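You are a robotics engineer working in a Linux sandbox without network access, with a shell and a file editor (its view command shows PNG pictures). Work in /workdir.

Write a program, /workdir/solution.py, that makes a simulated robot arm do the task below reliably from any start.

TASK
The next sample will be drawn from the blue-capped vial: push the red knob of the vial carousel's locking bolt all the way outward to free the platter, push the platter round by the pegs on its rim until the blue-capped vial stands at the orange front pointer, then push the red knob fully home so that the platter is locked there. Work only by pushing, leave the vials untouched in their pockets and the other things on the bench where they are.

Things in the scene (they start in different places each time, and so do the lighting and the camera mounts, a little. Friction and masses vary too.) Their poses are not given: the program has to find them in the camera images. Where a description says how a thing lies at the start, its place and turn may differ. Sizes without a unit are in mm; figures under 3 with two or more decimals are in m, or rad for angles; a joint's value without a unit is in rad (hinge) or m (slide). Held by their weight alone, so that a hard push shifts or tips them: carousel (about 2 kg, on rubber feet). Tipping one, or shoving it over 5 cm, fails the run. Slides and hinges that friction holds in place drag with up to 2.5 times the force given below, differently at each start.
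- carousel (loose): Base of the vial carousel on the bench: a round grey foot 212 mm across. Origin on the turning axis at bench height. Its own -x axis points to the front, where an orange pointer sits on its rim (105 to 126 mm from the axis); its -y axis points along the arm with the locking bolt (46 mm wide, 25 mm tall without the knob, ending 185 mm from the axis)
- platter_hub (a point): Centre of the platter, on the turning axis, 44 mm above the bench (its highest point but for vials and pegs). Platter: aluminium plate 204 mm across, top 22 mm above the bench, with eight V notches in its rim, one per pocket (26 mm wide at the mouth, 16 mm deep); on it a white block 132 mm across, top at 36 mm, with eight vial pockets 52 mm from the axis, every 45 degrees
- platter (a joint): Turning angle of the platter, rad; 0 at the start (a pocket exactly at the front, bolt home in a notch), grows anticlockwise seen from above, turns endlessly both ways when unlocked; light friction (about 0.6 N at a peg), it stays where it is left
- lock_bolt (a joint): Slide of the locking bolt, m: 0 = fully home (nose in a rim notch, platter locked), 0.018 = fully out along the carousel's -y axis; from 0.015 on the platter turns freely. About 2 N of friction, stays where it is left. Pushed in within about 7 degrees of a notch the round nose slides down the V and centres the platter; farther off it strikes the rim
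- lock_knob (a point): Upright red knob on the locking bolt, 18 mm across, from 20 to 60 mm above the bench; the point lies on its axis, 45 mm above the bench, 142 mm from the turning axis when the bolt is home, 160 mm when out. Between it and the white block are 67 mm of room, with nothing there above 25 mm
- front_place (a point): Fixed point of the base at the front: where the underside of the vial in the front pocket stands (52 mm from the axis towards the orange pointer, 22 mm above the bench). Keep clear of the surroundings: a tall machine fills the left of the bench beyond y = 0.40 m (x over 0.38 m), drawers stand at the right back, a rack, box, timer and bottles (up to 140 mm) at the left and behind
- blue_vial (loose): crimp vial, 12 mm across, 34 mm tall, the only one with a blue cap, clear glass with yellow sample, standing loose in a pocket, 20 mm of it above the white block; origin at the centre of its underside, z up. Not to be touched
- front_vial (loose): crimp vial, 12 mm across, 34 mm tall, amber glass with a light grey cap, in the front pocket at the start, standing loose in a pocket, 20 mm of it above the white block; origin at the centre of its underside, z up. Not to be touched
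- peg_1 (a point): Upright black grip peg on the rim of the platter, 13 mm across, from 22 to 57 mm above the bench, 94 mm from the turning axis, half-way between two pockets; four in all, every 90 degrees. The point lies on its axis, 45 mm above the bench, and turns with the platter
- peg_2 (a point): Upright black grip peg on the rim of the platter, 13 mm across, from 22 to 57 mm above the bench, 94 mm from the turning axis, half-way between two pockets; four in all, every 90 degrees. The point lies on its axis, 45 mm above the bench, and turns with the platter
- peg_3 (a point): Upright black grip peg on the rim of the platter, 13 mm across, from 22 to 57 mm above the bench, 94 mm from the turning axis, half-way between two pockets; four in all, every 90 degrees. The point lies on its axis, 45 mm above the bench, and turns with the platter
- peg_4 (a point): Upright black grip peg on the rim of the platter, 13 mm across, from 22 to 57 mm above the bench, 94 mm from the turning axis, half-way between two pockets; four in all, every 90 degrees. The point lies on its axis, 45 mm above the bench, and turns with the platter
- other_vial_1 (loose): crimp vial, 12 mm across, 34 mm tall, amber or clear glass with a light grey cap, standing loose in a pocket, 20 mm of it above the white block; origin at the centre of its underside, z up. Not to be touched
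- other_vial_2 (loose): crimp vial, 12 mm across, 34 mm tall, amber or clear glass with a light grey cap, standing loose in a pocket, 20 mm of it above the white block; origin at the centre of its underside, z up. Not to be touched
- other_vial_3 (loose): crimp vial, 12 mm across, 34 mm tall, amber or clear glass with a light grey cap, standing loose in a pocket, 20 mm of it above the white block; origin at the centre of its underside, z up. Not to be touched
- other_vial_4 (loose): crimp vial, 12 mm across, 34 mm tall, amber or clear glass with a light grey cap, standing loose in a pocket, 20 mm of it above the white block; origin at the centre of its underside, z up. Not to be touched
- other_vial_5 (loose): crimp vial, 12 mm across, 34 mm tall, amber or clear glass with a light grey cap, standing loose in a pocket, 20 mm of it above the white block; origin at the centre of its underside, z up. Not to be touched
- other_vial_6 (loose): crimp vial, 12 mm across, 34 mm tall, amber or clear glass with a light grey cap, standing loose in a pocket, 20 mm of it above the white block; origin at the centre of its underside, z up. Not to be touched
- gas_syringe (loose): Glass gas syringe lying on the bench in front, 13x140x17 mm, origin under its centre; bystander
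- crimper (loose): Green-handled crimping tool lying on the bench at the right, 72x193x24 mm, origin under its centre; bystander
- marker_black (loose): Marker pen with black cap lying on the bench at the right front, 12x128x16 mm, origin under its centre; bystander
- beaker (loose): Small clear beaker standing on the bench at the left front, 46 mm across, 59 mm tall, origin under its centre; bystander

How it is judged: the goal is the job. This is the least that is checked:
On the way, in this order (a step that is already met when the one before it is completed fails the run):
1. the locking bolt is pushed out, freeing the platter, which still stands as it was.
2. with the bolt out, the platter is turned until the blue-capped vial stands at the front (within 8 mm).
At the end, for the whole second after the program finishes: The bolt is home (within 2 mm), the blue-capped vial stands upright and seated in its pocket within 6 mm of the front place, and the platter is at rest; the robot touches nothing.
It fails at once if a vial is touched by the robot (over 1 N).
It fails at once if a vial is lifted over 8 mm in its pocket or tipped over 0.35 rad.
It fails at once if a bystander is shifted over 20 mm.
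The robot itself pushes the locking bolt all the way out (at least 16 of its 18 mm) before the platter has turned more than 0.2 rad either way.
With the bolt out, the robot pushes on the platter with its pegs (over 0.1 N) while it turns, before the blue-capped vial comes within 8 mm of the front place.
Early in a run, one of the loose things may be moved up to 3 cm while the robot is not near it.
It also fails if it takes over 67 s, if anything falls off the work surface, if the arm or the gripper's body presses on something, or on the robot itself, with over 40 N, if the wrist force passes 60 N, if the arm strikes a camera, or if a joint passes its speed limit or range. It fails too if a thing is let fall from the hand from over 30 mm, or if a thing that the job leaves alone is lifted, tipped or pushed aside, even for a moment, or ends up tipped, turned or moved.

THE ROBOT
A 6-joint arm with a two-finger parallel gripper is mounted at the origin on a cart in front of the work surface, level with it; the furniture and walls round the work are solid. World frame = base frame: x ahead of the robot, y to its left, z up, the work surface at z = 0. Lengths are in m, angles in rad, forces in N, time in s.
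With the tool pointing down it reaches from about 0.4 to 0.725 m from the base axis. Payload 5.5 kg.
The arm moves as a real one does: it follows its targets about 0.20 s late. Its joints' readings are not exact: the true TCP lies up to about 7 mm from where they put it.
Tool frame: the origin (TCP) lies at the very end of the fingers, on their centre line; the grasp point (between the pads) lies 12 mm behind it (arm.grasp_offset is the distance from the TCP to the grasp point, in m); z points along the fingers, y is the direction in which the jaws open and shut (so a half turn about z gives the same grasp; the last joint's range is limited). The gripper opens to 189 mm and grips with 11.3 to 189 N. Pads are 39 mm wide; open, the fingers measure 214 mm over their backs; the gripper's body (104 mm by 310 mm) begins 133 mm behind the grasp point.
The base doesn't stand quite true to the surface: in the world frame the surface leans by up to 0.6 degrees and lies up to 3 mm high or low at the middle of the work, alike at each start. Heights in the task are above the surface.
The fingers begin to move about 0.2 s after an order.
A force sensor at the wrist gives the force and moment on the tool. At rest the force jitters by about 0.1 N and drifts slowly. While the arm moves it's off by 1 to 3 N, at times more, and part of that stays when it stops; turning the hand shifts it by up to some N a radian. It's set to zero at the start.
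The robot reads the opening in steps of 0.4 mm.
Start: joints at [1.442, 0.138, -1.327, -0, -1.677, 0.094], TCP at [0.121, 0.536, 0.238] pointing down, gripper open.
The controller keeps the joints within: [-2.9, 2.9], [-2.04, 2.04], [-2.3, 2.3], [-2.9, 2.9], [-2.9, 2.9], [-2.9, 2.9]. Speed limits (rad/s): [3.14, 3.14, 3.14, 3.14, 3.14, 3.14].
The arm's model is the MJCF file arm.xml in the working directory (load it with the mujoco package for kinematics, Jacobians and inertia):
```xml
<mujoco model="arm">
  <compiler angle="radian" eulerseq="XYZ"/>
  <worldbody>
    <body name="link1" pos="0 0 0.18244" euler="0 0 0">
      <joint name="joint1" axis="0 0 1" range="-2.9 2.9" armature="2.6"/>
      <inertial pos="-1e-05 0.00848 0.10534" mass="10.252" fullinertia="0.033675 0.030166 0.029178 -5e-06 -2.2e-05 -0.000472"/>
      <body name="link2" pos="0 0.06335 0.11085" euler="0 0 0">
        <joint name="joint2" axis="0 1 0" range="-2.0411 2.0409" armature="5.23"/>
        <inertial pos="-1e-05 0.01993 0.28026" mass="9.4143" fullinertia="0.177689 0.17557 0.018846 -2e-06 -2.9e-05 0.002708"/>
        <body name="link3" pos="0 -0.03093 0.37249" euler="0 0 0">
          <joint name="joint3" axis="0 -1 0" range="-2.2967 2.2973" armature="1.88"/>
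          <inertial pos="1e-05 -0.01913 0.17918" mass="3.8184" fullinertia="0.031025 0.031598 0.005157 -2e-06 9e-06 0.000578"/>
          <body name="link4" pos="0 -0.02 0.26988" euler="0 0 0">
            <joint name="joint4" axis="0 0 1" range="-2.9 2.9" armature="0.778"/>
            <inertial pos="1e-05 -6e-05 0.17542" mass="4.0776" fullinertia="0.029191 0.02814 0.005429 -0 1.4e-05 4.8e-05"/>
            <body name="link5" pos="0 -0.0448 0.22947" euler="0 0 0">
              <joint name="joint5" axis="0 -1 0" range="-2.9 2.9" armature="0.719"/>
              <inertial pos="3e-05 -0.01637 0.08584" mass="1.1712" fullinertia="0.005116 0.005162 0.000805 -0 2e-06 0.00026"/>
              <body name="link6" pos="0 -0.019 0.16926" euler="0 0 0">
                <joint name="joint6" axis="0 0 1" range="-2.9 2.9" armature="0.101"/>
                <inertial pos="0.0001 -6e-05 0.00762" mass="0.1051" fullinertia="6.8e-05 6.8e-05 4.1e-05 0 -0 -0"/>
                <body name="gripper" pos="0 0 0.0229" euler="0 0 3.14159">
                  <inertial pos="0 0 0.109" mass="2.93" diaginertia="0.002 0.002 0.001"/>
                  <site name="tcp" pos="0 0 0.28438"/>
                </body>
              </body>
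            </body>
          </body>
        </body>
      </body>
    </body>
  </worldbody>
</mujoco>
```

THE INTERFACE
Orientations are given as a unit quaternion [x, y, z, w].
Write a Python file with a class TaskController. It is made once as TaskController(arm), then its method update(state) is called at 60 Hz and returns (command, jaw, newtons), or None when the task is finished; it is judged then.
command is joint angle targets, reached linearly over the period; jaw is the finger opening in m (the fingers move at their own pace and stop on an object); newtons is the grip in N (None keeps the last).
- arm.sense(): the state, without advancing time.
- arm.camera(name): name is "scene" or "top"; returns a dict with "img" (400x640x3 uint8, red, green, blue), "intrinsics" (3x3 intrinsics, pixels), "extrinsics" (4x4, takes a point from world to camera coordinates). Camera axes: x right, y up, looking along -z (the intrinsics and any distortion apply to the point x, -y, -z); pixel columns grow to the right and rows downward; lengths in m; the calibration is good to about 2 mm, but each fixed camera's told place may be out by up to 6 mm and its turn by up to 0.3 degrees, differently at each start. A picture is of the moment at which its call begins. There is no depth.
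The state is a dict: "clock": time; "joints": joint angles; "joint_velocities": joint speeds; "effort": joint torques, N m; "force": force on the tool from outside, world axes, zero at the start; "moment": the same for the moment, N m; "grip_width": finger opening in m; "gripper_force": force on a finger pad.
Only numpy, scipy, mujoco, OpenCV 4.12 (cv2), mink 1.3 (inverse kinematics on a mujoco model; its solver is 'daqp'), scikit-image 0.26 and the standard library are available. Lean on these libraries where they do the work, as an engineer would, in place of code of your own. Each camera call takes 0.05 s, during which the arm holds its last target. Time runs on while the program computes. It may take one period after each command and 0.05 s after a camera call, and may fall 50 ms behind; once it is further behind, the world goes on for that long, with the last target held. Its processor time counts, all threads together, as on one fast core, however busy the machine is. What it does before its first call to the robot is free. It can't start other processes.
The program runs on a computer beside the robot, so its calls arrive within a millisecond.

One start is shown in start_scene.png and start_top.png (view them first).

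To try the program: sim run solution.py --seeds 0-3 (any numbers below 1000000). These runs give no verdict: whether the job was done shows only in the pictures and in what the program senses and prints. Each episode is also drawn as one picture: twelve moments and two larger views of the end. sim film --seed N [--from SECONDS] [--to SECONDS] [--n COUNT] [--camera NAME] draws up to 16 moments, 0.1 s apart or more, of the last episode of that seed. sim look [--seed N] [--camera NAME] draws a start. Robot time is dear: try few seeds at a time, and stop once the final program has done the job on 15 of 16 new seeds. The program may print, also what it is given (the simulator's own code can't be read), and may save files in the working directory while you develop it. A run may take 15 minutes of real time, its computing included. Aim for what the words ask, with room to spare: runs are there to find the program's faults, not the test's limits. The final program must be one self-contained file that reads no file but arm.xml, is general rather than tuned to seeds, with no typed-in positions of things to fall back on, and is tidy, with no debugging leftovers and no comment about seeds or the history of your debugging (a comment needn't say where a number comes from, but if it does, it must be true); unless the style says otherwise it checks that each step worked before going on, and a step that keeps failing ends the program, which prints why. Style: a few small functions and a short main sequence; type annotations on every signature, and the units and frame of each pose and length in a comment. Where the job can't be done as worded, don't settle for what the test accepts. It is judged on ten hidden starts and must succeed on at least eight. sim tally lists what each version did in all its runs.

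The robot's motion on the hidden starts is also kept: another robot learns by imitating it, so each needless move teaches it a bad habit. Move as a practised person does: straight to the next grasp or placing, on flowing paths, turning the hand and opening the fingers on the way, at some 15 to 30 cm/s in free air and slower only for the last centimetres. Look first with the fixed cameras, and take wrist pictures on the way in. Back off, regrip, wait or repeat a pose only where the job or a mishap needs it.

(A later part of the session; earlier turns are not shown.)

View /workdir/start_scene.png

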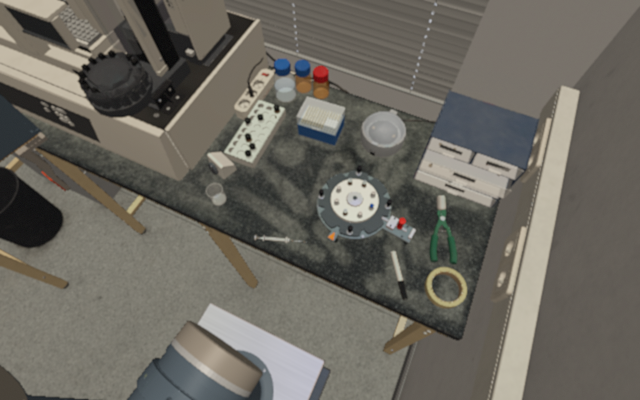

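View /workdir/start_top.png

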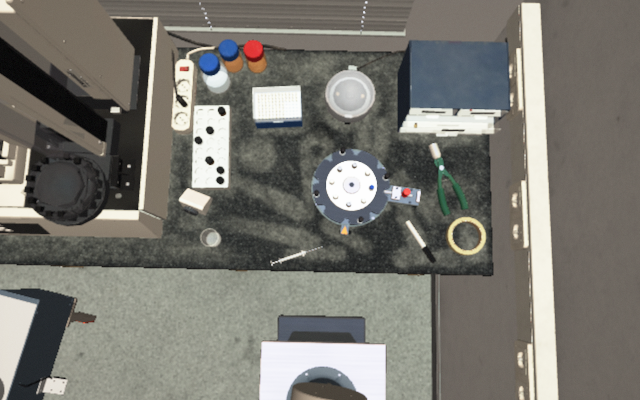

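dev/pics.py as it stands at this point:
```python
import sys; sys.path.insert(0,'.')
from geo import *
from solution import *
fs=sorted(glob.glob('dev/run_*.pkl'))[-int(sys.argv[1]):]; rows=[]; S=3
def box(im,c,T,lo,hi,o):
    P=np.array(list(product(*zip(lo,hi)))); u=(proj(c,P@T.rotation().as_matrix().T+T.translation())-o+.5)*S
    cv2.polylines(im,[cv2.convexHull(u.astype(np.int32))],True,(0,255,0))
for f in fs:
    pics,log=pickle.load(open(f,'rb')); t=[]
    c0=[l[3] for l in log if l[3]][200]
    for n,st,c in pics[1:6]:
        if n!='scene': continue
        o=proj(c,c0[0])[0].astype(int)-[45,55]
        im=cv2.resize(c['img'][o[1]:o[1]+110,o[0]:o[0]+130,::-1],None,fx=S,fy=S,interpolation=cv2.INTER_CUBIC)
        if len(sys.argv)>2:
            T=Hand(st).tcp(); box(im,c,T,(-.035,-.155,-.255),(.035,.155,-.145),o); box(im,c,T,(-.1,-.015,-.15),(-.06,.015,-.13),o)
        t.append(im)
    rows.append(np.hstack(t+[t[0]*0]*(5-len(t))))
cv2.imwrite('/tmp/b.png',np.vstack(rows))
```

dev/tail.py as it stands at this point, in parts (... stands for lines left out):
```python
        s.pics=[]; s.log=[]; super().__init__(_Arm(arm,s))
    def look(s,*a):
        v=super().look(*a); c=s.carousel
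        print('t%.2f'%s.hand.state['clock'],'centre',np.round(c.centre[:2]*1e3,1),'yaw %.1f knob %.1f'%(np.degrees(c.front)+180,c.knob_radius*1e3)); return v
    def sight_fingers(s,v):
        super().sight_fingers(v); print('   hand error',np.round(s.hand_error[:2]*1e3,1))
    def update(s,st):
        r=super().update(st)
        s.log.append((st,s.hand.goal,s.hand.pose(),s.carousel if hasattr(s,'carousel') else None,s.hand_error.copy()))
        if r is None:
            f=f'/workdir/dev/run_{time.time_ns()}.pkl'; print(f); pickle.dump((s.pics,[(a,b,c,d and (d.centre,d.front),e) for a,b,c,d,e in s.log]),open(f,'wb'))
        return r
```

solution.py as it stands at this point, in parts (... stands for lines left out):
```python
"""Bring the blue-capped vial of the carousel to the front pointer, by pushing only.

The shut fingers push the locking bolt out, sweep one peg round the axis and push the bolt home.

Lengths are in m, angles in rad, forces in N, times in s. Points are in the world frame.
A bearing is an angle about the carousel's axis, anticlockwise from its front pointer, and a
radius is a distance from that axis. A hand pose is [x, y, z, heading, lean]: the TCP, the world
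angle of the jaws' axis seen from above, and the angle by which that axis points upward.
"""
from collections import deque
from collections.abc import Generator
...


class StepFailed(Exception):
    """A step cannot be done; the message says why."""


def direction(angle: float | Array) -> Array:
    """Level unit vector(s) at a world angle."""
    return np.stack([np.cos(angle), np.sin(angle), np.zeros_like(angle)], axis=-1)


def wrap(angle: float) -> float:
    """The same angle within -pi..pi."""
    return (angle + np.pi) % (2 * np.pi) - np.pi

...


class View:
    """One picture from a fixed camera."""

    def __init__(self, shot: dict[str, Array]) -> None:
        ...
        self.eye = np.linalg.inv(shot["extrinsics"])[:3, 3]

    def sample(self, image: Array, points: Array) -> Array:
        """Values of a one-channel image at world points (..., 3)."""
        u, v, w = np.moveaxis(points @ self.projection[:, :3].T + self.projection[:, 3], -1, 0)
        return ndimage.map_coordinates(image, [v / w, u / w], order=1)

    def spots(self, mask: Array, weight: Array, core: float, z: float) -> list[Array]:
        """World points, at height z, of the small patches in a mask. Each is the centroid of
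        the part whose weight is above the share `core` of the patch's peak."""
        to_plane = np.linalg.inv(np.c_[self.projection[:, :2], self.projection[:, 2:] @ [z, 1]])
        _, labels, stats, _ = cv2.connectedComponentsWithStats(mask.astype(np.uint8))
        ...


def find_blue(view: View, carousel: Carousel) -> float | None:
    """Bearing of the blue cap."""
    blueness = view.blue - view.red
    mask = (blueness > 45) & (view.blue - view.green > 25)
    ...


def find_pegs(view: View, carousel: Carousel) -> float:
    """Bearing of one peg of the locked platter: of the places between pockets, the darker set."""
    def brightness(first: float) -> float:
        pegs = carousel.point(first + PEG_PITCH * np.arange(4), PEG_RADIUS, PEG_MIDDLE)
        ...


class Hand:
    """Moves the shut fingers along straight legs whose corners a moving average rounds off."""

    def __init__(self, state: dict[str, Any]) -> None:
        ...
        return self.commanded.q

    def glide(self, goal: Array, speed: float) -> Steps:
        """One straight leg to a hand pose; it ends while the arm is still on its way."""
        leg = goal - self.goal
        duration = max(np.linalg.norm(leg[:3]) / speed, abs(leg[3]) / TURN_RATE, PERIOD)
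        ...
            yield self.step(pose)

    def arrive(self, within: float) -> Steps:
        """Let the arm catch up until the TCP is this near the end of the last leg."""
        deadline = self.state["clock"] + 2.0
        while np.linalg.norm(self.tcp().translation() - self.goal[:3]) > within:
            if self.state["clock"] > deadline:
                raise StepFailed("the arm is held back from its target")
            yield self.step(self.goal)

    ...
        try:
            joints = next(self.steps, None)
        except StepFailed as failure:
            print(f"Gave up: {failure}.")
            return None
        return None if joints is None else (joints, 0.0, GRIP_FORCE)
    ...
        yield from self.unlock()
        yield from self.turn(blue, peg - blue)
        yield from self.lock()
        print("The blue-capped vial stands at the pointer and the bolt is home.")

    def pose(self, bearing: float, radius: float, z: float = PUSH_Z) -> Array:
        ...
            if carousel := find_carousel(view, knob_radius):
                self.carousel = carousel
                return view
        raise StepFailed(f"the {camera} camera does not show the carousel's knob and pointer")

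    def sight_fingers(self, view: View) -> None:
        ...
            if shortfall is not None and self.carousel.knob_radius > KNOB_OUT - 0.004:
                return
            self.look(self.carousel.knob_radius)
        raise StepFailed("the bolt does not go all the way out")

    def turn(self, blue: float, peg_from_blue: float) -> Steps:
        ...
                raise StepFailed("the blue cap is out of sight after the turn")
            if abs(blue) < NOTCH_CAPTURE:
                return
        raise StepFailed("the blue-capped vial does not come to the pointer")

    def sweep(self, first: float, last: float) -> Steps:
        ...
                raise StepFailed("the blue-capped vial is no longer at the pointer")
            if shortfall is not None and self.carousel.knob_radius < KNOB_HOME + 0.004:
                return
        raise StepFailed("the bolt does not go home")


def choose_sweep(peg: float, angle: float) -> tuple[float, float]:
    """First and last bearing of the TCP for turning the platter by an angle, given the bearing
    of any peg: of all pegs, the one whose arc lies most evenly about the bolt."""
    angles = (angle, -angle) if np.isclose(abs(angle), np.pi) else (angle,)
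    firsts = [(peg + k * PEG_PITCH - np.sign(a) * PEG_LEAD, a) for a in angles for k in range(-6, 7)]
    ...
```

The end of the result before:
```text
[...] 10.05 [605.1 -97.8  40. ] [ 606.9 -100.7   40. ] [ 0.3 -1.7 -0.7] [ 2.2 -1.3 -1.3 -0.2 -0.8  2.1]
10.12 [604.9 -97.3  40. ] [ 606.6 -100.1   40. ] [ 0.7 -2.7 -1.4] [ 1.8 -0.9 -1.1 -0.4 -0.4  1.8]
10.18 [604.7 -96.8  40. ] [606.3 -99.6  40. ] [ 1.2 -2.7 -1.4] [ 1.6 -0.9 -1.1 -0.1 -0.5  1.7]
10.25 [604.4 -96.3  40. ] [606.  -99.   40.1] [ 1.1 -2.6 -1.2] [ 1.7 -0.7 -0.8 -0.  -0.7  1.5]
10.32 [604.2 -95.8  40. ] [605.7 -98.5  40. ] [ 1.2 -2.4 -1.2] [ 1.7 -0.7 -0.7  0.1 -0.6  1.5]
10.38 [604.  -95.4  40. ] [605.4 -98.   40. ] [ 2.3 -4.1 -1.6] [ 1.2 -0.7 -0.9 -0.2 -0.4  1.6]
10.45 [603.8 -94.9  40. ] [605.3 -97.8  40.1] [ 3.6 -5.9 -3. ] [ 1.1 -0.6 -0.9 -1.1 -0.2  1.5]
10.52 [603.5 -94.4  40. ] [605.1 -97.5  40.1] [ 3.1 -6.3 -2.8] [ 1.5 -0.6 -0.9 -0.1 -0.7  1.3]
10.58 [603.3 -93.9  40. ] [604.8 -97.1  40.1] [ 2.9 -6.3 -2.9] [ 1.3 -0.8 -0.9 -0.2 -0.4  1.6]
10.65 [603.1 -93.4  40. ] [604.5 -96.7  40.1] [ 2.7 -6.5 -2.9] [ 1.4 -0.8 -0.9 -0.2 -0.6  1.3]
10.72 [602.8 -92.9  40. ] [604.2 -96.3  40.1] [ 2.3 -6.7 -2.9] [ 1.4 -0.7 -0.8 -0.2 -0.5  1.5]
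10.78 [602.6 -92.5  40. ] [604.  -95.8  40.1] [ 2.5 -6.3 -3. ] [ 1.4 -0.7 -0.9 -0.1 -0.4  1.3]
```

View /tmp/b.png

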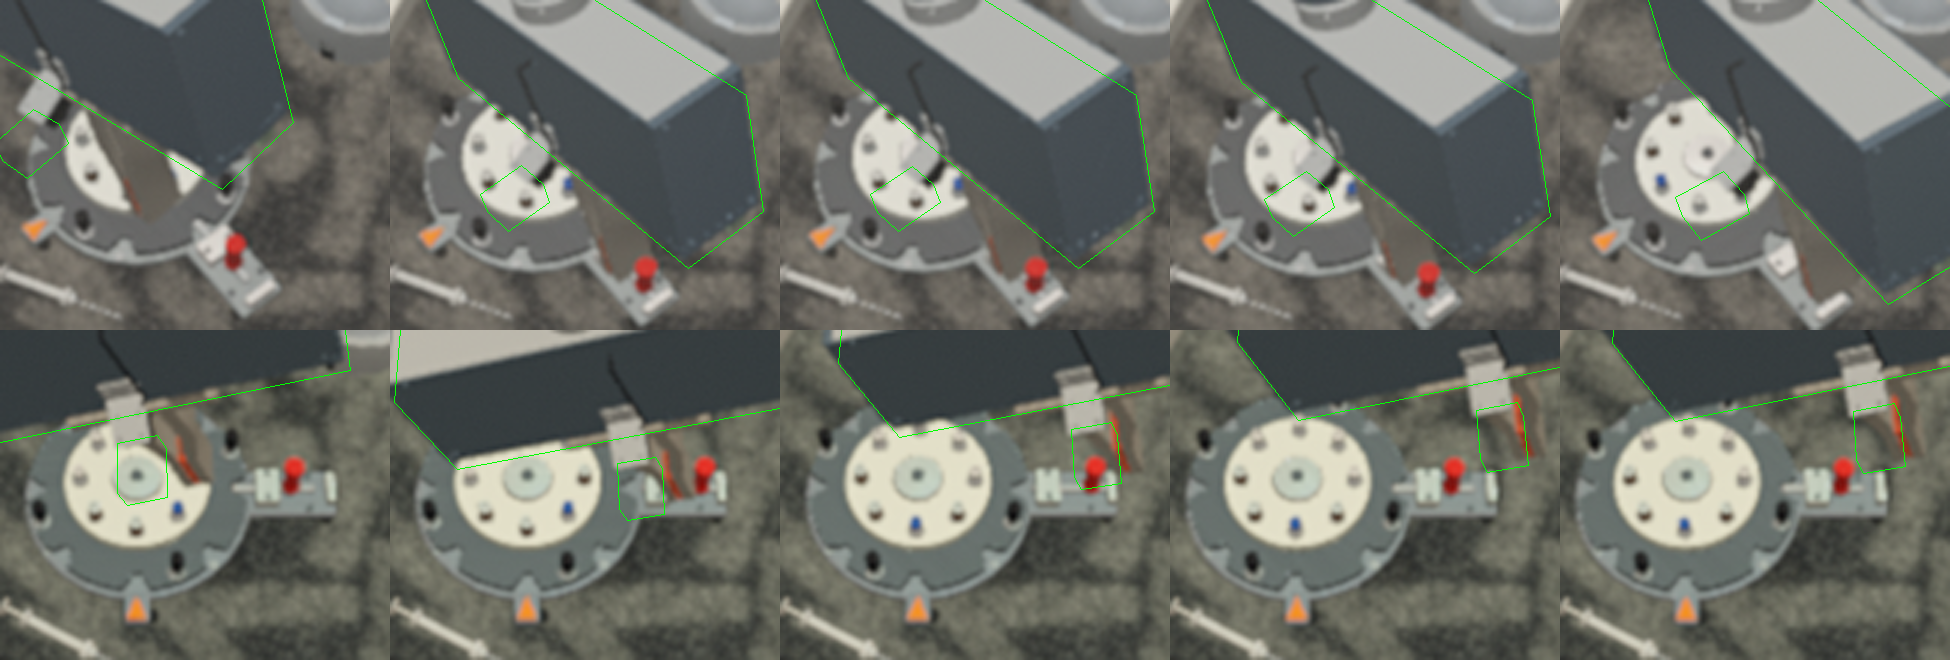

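```bash
cd /workdir; cat > solution.py <<'E'
"""Bring the blue-capped vial of the carousel to the front pointer, by pushing only.

The shut fingers push the locking bolt out, sweep one peg round the axis and push the bolt home.

Lengths are in m, angles in rad, forces in N, times in s. Points are in the world frame.
A bearing is an angle about the carousel's axis, anticlockwise from its front pointer, and a
radius is a distance from that axis. A hand pose is [x, y, z, heading, lean]: the TCP, the world
angle of the jaws' axis seen from above, and the angle by which that axis points upward.
"""
from collections import deque
from collections.abc import Generator
from dataclasses import dataclass
from itertools import product
from typing import Any

import cv2
import mink
import mujoco
import numpy as np
from scipy import ndimage, special

Array = np.ndarray
Steps = Generator[Array, None, Any]  # yields one set of joint targets per period

# The carousel: radii from its axis, widths, and heights above the bench (m); angles (rad).
BOLT_BEARING = np.pi / 2
KNOB_HOME, KNOB_OUT, KNOB_TOP = 0.142, 0.160, 0.060
POINTER_RADIUS, POINTER_TOP = 0.119, 0.015  # centroid of the orange triangle
BLOCK_RIM, BLOCK_TOP = 0.062, 0.036  # a ring on the white block, outside the pockets
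POCKET_RADIUS, CAP_HEIGHT, POCKET_PITCH = 0.052, 0.055, np.pi / 4
PEG_RADIUS, PEG_HALF_WIDTH, PEG_MIDDLE, PEG_PITCH = 0.094, 0.0065, 0.045, np.pi / 2

# The shut fingers (m, rad). The hand leans towards the carousel's axis, which lifts the outer
# end of the gripper's long body over the drawers.
PAD_HALF_WIDTH = 0.0195
LEAN = 0.35
PUSH_Z, CLEAR_Z, DONE_Z = 0.042, 0.090, 0.120  # TCP: pushing, passing over the carousel, at the end
DOWNHILL = 0.004  # fall of a push on the knob, so that friction holds the carousel on its feet
INSIDE_KNOB, OUTSIDE_KNOB = 0.021, 0.030  # TCP to the knob's axis when touching it from that side
GAP = 0.013  # left to the knob or a peg when coming down beside it
UNLOCK_START, LOCK_START = KNOB_HOME - INSIDE_KNOB - GAP, KNOB_OUT + OUTSIDE_KNOB + GAP  # TCP radii
SWEEP_RADIUS = 0.096  # of the TCP while it pushes a peg
PEG_LEAD = np.arcsin((PAD_HALF_WIDTH + PEG_HALF_WIDTH) / PEG_RADIUS)  # pushed peg ahead of the TCP
# Hand pose on the way in that keeps the gripper's body off the tall machine on the left.
PAST_MACHINE = np.array([0.33, 0.27, 0.19, -0.9, LEAN / 2])
SEAM_HEADING = -1.5  # up to this heading the seam between the pads faces the scene camera

PERIOD = 1 / 60
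FREE_SPEED, HOP_SPEED, SWEEP_SPEED, TOUCH_SPEED, CREEP_SPEED = 0.27, 0.17, 0.14, 0.05, 0.01  # m/s
TURN_RATE = 1.8  # rad/s, of the hand's heading
BLEND_PERIODS = 17  # length of the window that rounds the corners of the path
GRIP_FORCE, COLLISION_FORCE = 40.0, 30.0
STOP_RISE = 3.5  # N over the sliding bolt's drag: it has reached its stop
STOP_RANGE = 0.005  # the stop is felt for within this distance of its expected place
KNOB_TOLERANCE = 0.002  # on the knob's travel as the camera sees it
NOTCH_CAPTURE = np.radians(4.5)  # platter error left for the bolt's nose to take out
TRIES = 3


class StepFailed(Exception):
    """A step cannot be done; the message says why."""


def direction(angle: float | Array) -> Array:
    """Level unit vector(s) at a world angle."""
    return np.stack([np.cos(angle), np.sin(angle), np.zeros_like(angle)], axis=-1)


def wrap(angle: float) -> float:
    """The same angle within -pi..pi."""
    return (angle + np.pi) % (2 * np.pi) - np.pi


@dataclass
class Carousel:
    centre: Array  # world point of the axis at bench height
    front: float  # world angle of the pointer, such that the bolt's lies within -pi..pi
    knob_radius: float  # as measured

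    def point(self, bearing: float | Array, radius: float, z: float) -> Array:
        """World point(s) at a bearing, radius and height."""
        return self.centre + radius * direction(self.front + bearing) + [0, 0, z]

    def polar(self, point: Array) -> tuple[float, float]:
        """Bearing and radius of a world point."""
        x, y = point[:2] - self.centre[:2]
        return wrap(np.arctan2(y, x) - self.front), np.hypot(x, y)


class View:
    """One picture from a fixed camera."""

    def __init__(self, shot: dict[str, Array]) -> None:
        self.red, self.green, self.blue = cv2.split(shot["img"].astype(np.float32))
        self.projection = shot["intrinsics"] @ np.diag([1, -1, -1]) @ shot["extrinsics"][:3]
        self.eye = np.linalg.inv(shot["extrinsics"])[:3, 3]  # world point of the camera

    def sample(self, image: Array, points: Array) -> Array:
        """Values of a one-channel image at world points (..., 3)."""
        u, v, w = np.moveaxis(points @ self.projection[:, :3].T + self.projection[:, 3], -1, 0)
        return ndimage.map_coordinates(image, [v / w, u / w], order=1)

    def spots(self, mask: Array, weight: Array, core: float, z: float) -> list[Array]:
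        """World points, at height z, of the small patches in a mask. Each is the centroid of
        the part whose weight is above the share `core` of the patch's peak."""
        to_plane = np.linalg.inv(np.c_[self.projection[:, :2], self.projection[:, 2:] @ [z, 1]])
        _, labels, stats, _ = cv2.connectedComponentsWithStats(mask.astype(np.uint8))
        points = []
        for label in np.flatnonzero((stats[:, 4] >= 3) & (stats[:, 4] <= 200)):
            left, top, width, height, _ = stats[label]
            box = np.s_[top:top + height, left:left + width]
            patch = weight[box] * (labels[box] == label)
            row, column = ndimage.center_of_mass(np.maximum(patch - core * patch.max(), 0))
            x, y, w = to_plane @ [left + column, top + row, 1]
            points.append(np.array([x / w, y / w, z]))
        return points


def find_carousel(view: View) -> Carousel | None:
    """The carousel, from the red knob and orange pointer that lie best about a white block."""
    r, g, b = view.red, view.green, view.blue
    knobs = view.spots((r > 1.8 * g) & (r - g > 70), r - g, 0.7, KNOB_TOP)
    pointers = view.spots((r - b > 70) & (g - b > 35) & (r > 150), r - b, 0.5, POINTER_TOP)
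    whiteness = cv2.min(cv2.min(r, g), b)
    best, best_share = None, 0.2
    for knob, pointer in product(knobs, pointers):
        x, y = knob[:2] - pointer[:2]
        radius = np.sqrt(max(x * x + y * y - POINTER_RADIUS ** 2, 0))
        if not KNOB_HOME - 0.008 < radius < KNOB_OUT + 0.008:
            continue
        bolt = wrap(np.arctan2(y, x) - np.arctan2(POINTER_RADIUS, radius))
        found = Carousel(knob * [1, 1, 0] - radius * direction(bolt), bolt - BOLT_BEARING, radius)
        ring = found.point(np.linspace(-np.pi, np.pi, 48), BLOCK_RIM, BLOCK_TOP)
        share = np.mean(view.sample(whiteness, ring) > 130)
        if share > best_share:
            best, best_share = found, share
    return best


def find_blue(view: View, carousel: Carousel) -> float | None:
    """Bearing of the blue cap."""
    blueness = view.blue - view.red
    for cap in view.spots((blueness > 45) & (view.blue - view.green > 25), blueness, 0.5, CAP_HEIGHT):
        bearing, radius = carousel.polar(cap)
        if abs(radius - POCKET_RADIUS) < 0.010:
            return bearing
    return None


def find_peg(view: View, carousel: Carousel) -> float:
    """Bearing of one peg of the locked platter: of the places between pockets, the darker set."""
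    def brightness(first: float) -> float:
        pegs = carousel.point(first + PEG_PITCH * np.arange(4), PEG_RADIUS, PEG_MIDDLE)
        return view.sample(view.green, pegs).mean()
    return min((POCKET_PITCH / 2, -POCKET_PITCH / 2), key=brightness)


def find_hand_error(view: View, tcp: mink.SE3) -> Array | None:
    """Level world shift from the TCP as the joints give it to the TCP as this camera sees it,
    found by matching the lower end of the red seam between the shut pads."""
    across, jaws, along = tcp.rotation().as_matrix().T
    near_side = np.sign(across @ (view.eye - tcp.translation()))
    tip = tcp.translation() + PAD_HALF_WIDTH * near_side * across
    aside, beyond = np.array(list(product(np.linspace(-0.006, 0.006, 5), np.linspace(-0.021, 0.012, 12)))).T
    patch = tip + np.outer(aside, jaws) + np.outer(beyond, along)
    blurred_seam = np.exp(-(aside / 0.0045) ** 2) * special.ndtr(-beyond / 0.005)
    redness = np.maximum(view.red - view.green - np.maximum(view.green - view.blue, 0), 0)  # amber gives 0
    steps = np.linspace(-0.02, 0.02, 41)
    shifts = np.array(list(product(steps, steps, [0.0])))
    seen = view.sample(redness, shifts[:, None] + patch)
    match = cv2.matchTemplate(seen, np.float32([blurred_seam]), cv2.TM_CCOEFF_NORMED).ravel()
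    match[np.ptp(seen, axis=1) < 15] = 0
    print("match", match.max(), np.ptp(seen[match.argmax()]))
    return shifts[match.argmax()] if match.max() > 0.85 else None


def choose_sweep(peg: float, angle: float) -> tuple[float, float]:
    """First and last bearing of the TCP for turning the platter by an angle, given the bearing
    of any peg: of all pegs, the one whose arc lies most evenly about the bolt."""
    angles = (angle, -angle) if np.isclose(abs(angle), np.pi) else (angle,)
    arcs = [(peg + k * PEG_PITCH - np.sign(a) * PEG_LEAD, a) for a in angles for k in range(-6, 7)]
    first, angle = min(arcs, key=lambda arc: abs(arc[0] + arc[1] / 2 - BOLT_BEARING))
    return first, first + angle


class Hand:
    """Moves the shut fingers along straight legs whose corners a moving average rounds off."""

    def __init__(self, state: dict[str, Any]) -> None:
        self.state = state
        model = mujoco.MjModel.from_xml_path("arm.xml")
        self.commanded = mink.Configuration(model, state["joints"])
        self.sensed = mink.Configuration(model, state["joints"])
        self.task = mink.FrameTask("tcp", "site", position_cost=1.0, orientation_cost=1.0)
        self.weights = np.hanning(BLEND_PERIODS + 2)[1:-1]
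        x, y, z = self.tcp().rotation().as_matrix()[:, 1]
        self.goal = np.r_[self.tcp().translation(), np.arctan2(y, x), np.arcsin(z)]  # before rounding
        self.recent = deque([self.goal] * BLEND_PERIODS, maxlen=BLEND_PERIODS)

    def tcp(self) -> mink.SE3:
        """The tool frame in the world, as the joints give it."""
        self.sensed.update(self.state["joints"])
        return self.sensed.get_transform_frame_to_world("tcp", "site")

    def step(self, goal: Array) -> Array:
        """Joint targets for the next period, given the path's next hand pose."""
        self.goal = goal
        self.recent.append(goal)
        *position, heading, lean = np.average(self.recent, axis=0, weights=self.weights)
        rotation = mink.SO3.from_rpy_radians(lean, 0, heading - np.pi / 2) @ mink.SO3.from_y_radians(np.pi)
        self.task.set_target(mink.SE3.from_rotation_and_translation(rotation, np.array(position)))
        for _ in range(2):
            velocity = mink.solve_ik(self.commanded, [self.task], PERIOD, "daqp", damping=1e-6)
            self.commanded.integrate_inplace(velocity, PERIOD)
        return self.commanded.q

    def glide(self, goal: Array, speed: float) -> Steps:
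        """One straight leg to a hand pose; it ends while the arm is still on its way."""
        leg = goal - self.goal
        duration = max(np.linalg.norm(leg[:3]) / speed, abs(leg[3]) / TURN_RATE, PERIOD)
        for pose in np.linspace(self.goal, goal, round(duration / PERIOD) + 1)[1:]:
            yield self.step(pose)

    def arrive(self, within: float) -> Steps:
        """Let the arm catch up until the TCP is this near the end of the last leg."""
        deadline = self.state["clock"] + 2.0
        while np.linalg.norm(self.tcp().translation() - self.goal[:3]) > within:
            if self.state["clock"] > deadline:
                raise StepFailed("the arm is held back from its target")
            yield self.step(self.goal)

    def hop(self, goal: Array) -> Steps:
        """Up, across and down to a hand pose; straight there if it is close by."""
        if np.linalg.norm((goal - self.goal)[:2]) > 0.02:
            yield from self.glide(np.r_[self.goal[:2], max(self.goal[2], CLEAR_Z), self.goal[3:]], HOP_SPEED)
            yield from self.glide(np.r_[goal[:2], CLEAR_Z, goal[3:]], FREE_SPEED)
        yield from self.glide(goal, HOP_SPEED)

    def push(self, stop: Array, rise: float) -> Steps:
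        """Slide the knob towards the hand pose at which its stop is expected, until the force
        goes up by `rise` or the stop must have been reached; then ease off."""
        ahead = np.r_[(stop - self.goal)[:2], 0, 0, 0]
        ahead /= np.linalg.norm(ahead)

        def legs() -> Steps:
            yield from self.glide(stop - STOP_RANGE / 2 * ahead, TOUCH_SPEED)
            yield from self.glide(stop + STOP_RANGE * ahead, CREEP_SPEED)
            yield from self.arrive(STOP_RANGE / 2)

        drag, pressing = [], deque(maxlen=2)
        for joints in legs():
            yield joints
            short = (stop[:3] - self.tcp().translation()) @ ahead[:3]
            pressing.append(-self.state["force"] @ ahead[:3])
            if STOP_RANGE < short < 2.5 * STOP_RANGE:
                drag.append(pressing[-1])
            elif short <= STOP_RANGE and drag and min(pressing) > np.median(drag) + rise:
                print("felt")
                break
        print("t%.2f short %.1f" % (self.state["clock"], short * 1e3))
        self.goal = stop - (short + 0.004) * ahead
        self.recent.extend([self.goal] * BLEND_PERIODS)


class TaskController:
    def __init__(self, arm: Any) -> None:
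        cv2.setNumThreads(1)
        self.arm = arm
        self.hand = Hand(arm.sense())
        self.carousel: Carousel  # as last seen
        self.hand_error = np.zeros(3)  # the TCP as the scene camera sees it less the TCP by the joints
        self.steps = self.job()

    def update(self, state: dict[str, Any]) -> tuple[Array, float, float] | None:
        self.hand.state = state
        try:
            if np.linalg.norm(state["force"]) > COLLISION_FORCE:
                raise StepFailed("the hand has run into something")
            joints = next(self.steps, None)
        except StepFailed as failure:
            print(f"Gave up: {failure}.")
            return None
        return None if joints is None else (joints, 0.0, GRIP_FORCE)

    def job(self) -> Steps:
        """The main sequence."""
        blue, peg = self.survey()
        yield from self.approach()
        home = self.carousel.knob_radius
        yield from self.unlock(home)
        yield from self.turn(blue, peg - blue)
        yield from self.lock(home)
        print("The blue-capped vial stands at the pointer and the bolt is home.")

    def pose(self, bearing: float, radius: float, z: float = PUSH_Z) -> Array:
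        """Hand pose that puts the TCP at this place, the jaws' axis pointing away from the centre."""
        return np.r_[self.carousel.point(bearing, radius, z) - self.hand_error, self.carousel.front + bearing, LEAN]

    def look(self, camera: str) -> View:
        """Take a picture and find the carousel anew in it."""
        for _ in range(TRIES):
            self.hand.state = self.arm.sense()
            view = View(self.arm.camera(camera))
            if carousel := find_carousel(view):
                self.carousel = carousel
                return view
        raise StepFailed(f"the {camera} camera does not show the carousel's knob and pointer")

    def blue_bearing(self, camera: str) -> float:
        """Bearing of the blue cap in a new picture."""
        for _ in range(TRIES):
            bearing = find_blue(View(self.arm.camera(camera)), self.carousel)
            if bearing is not None:
                return bearing
        raise StepFailed(f"the {camera} camera does not show the blue cap")

    def survey(self) -> tuple[float, float]:
        """Bearings of the blue-capped vial's pocket and of one peg at the start."""
        peg = find_peg(self.look("top"), self.carousel)
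        return round(self.blue_bearing("top") / POCKET_PITCH) * POCKET_PITCH, peg

    def approach(self) -> Steps:
        """Swing in over the carousel. On the way, look again in case it has been moved, and
        find the fingers in the same picture, which cancels the errors of camera and joints."""
        above = self.pose(BOLT_BEARING, UNLOCK_START / 2, CLEAR_Z + 0.01)
        above[3] = max(above[3], SEAM_HEADING)
        yield from self.hand.glide(PAST_MACHINE, FREE_SPEED)
        yield from self.hand.glide(above, FREE_SPEED)
        for within in (0.1, 0.03, 0.003):
            yield from self.hand.arrive(within)
            error = find_hand_error(self.look("scene"), self.hand.tcp())
            if error is not None:
                self.hand_error = error
                return
        raise StepFailed("the scene camera does not show the fingertips")

    def unlock(self, home: float) -> Steps:
        """Push the knob, seen at radius `home`, outward to its stop, and draw back from it."""
        for attempt in range(1, TRIES + 1):
            yield from self.hand.hop(self.pose(BOLT_BEARING, UNLOCK_START))
            stop = self.pose(BOLT_BEARING, KNOB_OUT - INSIDE_KNOB, PUSH_Z - DOWNHILL)
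            yield from self.hand.push(stop, attempt * STOP_RISE)
            yield from self.hand.glide(self.pose(BOLT_BEARING, UNLOCK_START, PUSH_Z + 0.005), HOP_SPEED)
            yield from self.hand.arrive(0.025)
            self.look("scene")
            if self.carousel.knob_radius - home > KNOB_OUT - KNOB_HOME - KNOB_TOLERANCE:
                return
        raise StepFailed("the bolt does not go all the way out")

    def turn(self, blue: float, peg_from_blue: float) -> Steps:
        """Turn the blue cap from its bearing to the front, and come down outside the knob."""
        for _ in range(TRIES):
            yield from self.sweep(*choose_sweep(blue + peg_from_blue, -blue))
            yield from self.hand.hop(self.pose(BOLT_BEARING, LOCK_START))
            blue = self.blue_bearing("scene")
            if abs(blue) < NOTCH_CAPTURE:
                return
        raise StepFailed("the blue-capped vial does not come to the pointer")

    def sweep(self, first: float, last: float) -> Steps:
        """Come down behind a peg and push it, the TCP going from one bearing to another."""
        gap = np.sign(last - first) * GAP / SWEEP_RADIUS
        yield from self.hand.hop(self.pose(first - gap, SWEEP_RADIUS))
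        for start, end, speed in ((first - gap, first, TOUCH_SPEED), (first, last, SWEEP_SPEED)):
            periods = int(abs(end - start) * SWEEP_RADIUS / speed / PERIOD) + 1
            for bearing in np.linspace(start, end, periods + 1)[1:]:
                yield self.hand.step(self.pose(bearing, SWEEP_RADIUS))
        yield from self.hand.arrive(0.005)
        yield from self.hand.glide(self.pose(last - gap / 2, SWEEP_RADIUS, PUSH_Z + 0.008), HOP_SPEED)

    def lock(self, home: float) -> Steps:
        """Push the knob back to the radius `home`, and lift the hand out of the camera's way."""
        for attempt in range(1, TRIES + 1):
            yield from self.hand.hop(self.pose(BOLT_BEARING, LOCK_START))
            stop = self.pose(BOLT_BEARING, KNOB_HOME + OUTSIDE_KNOB, PUSH_Z - DOWNHILL)
            yield from self.hand.push(stop, attempt * STOP_RISE)
            yield from self.hand.glide(self.pose(BOLT_BEARING, KNOB_HOME + OUTSIDE_KNOB + GAP, CLEAR_Z), HOP_SPEED)
            yield from self.hand.glide(self.pose(BOLT_BEARING, UNLOCK_START, DONE_Z), HOP_SPEED)
            yield from self.hand.arrive(0.005)
            self.look("scene")
            if abs(self.blue_bearing("scene")) > 2 * NOTCH_CAPTURE:
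                raise StepFailed("the blue-capped vial has left the pointer")
            if self.carousel.knob_radius - home < KNOB_TOLERANCE:
                return
        raise StepFailed("the bolt does not go home")
E
cat > dev/tail.py <<'E'


import pickle, time
_Base = TaskController
class _Arm:
    def __init__(s, arm, o): s.a=arm; s.o=o
    def sense(s): return s.a.sense()
    def camera(s, n):
        st=s.a.sense(); c=s.a.camera(n); s.o.pics.append((n,st,c)); return c
_fb=find_blue
def find_blue(v,c):
    b=_fb(v,c); print('   blue',None if b is None else round(np.degrees(b),1)); return b
_fh=find_hand_error
def find_hand_error(v,c):
    b=_fh(v,c); print('   hand error',None if b is None else np.round(b[:2]*1e3)); return b
class TaskController(_Base):
    def __init__(s, arm):
        s.pics=[]; s.log=[]; super().__init__(_Arm(arm,s))
    def look(s,*a):
        v=super().look(*a); c=s.carousel
        print('t%.2f'%s.hand.state['clock'],'centre',np.round(c.centre[:2]*1e3,1),'yaw %.1f knob %.1f'%(np.degrees(c.front)+180,c.knob_radius*1e3)); return v
    def update(s,st):
        r=super().update(st); s.hand.state=st
        s.log.append((st,s.hand.goal,s.hand.tcp().translation().copy(),s.carousel if hasattr(s,'carousel') else None,s.hand_error.copy()))
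        if r is None:
            f=f'/workdir/dev/run_{time.time_ns()}.pkl'; print(f); pickle.dump((s.pics,[(a,b,c,d and (d.centre,d.front),e) for a,b,c,d,e in s.log]),open(f,'wb'))
        return r
E
cat solution.py dev/tail.py > dev/dbg.py; sim run dev/dbg.py --seeds 0,8,11,22 || sim run dev/dbg.py --seeds 8-11; python dev/plot.py 4; sed -i 's/pics\[1:6\]/pics[2:7]/' dev/pics.py; python dev/pics.py 4
```

View /tmp/a.png

View /tmp/b.png

```text
seed 0: ran (13.22 s, 0.39 s of it while the program computed)
  peaks (forces smoothed over 0.04 s; joint_speed as a share of its limit): {'wrist_N': 13.05, 'joint_speed': 0.47}
  printed:
    t0.06 centre [553.6  71.2] yaw -28.1 knob 141.2
       blue 90.2
    t2.64 centre [547.6  73.2] yaw -27.2 knob 143.6
    match 0.97526926 31.819689
       hand error [-5. -1.]
    felt
    t4.75 short -1.0
    t5.10 centre [547.5  72.6] yaw -27.4 knob 161.1
       blue 1.1
    felt
    t10.43 short 2.2
    t11.63 centre [547.7  72.8] yaw -27.3 knob 143.3
       blue 1.2
    The blue-capped vial stands at the pointer and the bolt is home.
    /workdir/dev/run_1799219383720557848.pkl
seed 8: ran (13.07 s, 0.41 s of it while the program computed)
  peaks (forces smoothed over 0.04 s; joint_speed as a share of its limit): {'wrist_N': 13.86, 'joint_speed': 0.49}
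  printed:
    t0.05 centre [515.3  81.7] yaw 16.7 knob 142.1
       blue -90.2
    t2.62 centre [518.7  81.8] yaw 17.2 knob 143.2
    match 0.9811373 35.301365
       hand error [ 2. -1.]
    felt
    t4.38 short 1.5
    t4.69 centre [519.1  81.3] yaw 17.1 knob 161.2
       blue -3.7
    felt
    t10.28 short 0.2
    t11.46 centre [519.1  81.4] yaw 17.1 knob 143.3
       blue -0.7
    The blue-capped vial stands at the pointer and the bolt is home.
    /workdir/dev/run_1799219383529575717.pkl
seed 11: ran (14.13 s, 0.22 s of it while the program computed)
  peaks (forces smoothed over 0.04 s; joint_speed as a share of its limit): {'wrist_N': 14.7, 'joint_speed': 0.52}
  printed:
    t0.06 centre [587.3   2. ] yaw -26.9 knob 141.4
       blue -135.3
    t2.92 centre [588.8   1.9] yaw -26.6 knob 141.9
    match 0.9747241 33.511345
       hand error [-11.   0.]
    felt
    t4.95 short 0.6
    t5.28 centre [588.5   1.2] yaw -26.6 knob 159.4
       blue -2.1
    felt
    t11.55 short 1.1
    t12.73 centre [588.6   1.3] yaw -26.5 knob 142.0
       blue -1.1
    The blue-capped vial stands at the pointer and the bolt is home.
    /workdir/dev/run_1799219384928817270.pkl
seed 22: ran (15.0 s, 0.2 s of it while the program computed)
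  peaks (forces smoothed over 0.04 s; joint_speed as a share of its limit): {'wrist_N': 14.35, 'joint_speed': 0.65}
  printed:
    t0.00 centre [568.6 -18.5] yaw 8.9 knob 142.4
       blue 179.7
    t3.03 centre [561.7 -12.3] yaw 9.4 knob 142.9
    match 0.979311 37.96377
       hand error [-11.   2.]
    felt
    t5.05 short -1.3
    t5.40 centre [561.9 -13.1] yaw 9.2 knob 160.3
       blue 0.6
    felt
    t12.45 short 2.7
    t13.60 centre [561.9 -12.8] yaw 9.4 knob 142.7
       blue 0.8
    The blue-capped vial stands at the pointer and the bolt is home.
    /workdir/dev/run_1799219385314085078.pkl
seed 0 drawn, picture: /workdir/pics/film_15_0.png
seed 8 drawn, picture: /workdir/pics/film_15_8.png
seed 11 drawn, picture: /workdir/pics/film_15_11.png
seed 22 drawn, picture: /workdir/pics/film_15_22.png
4 run
```

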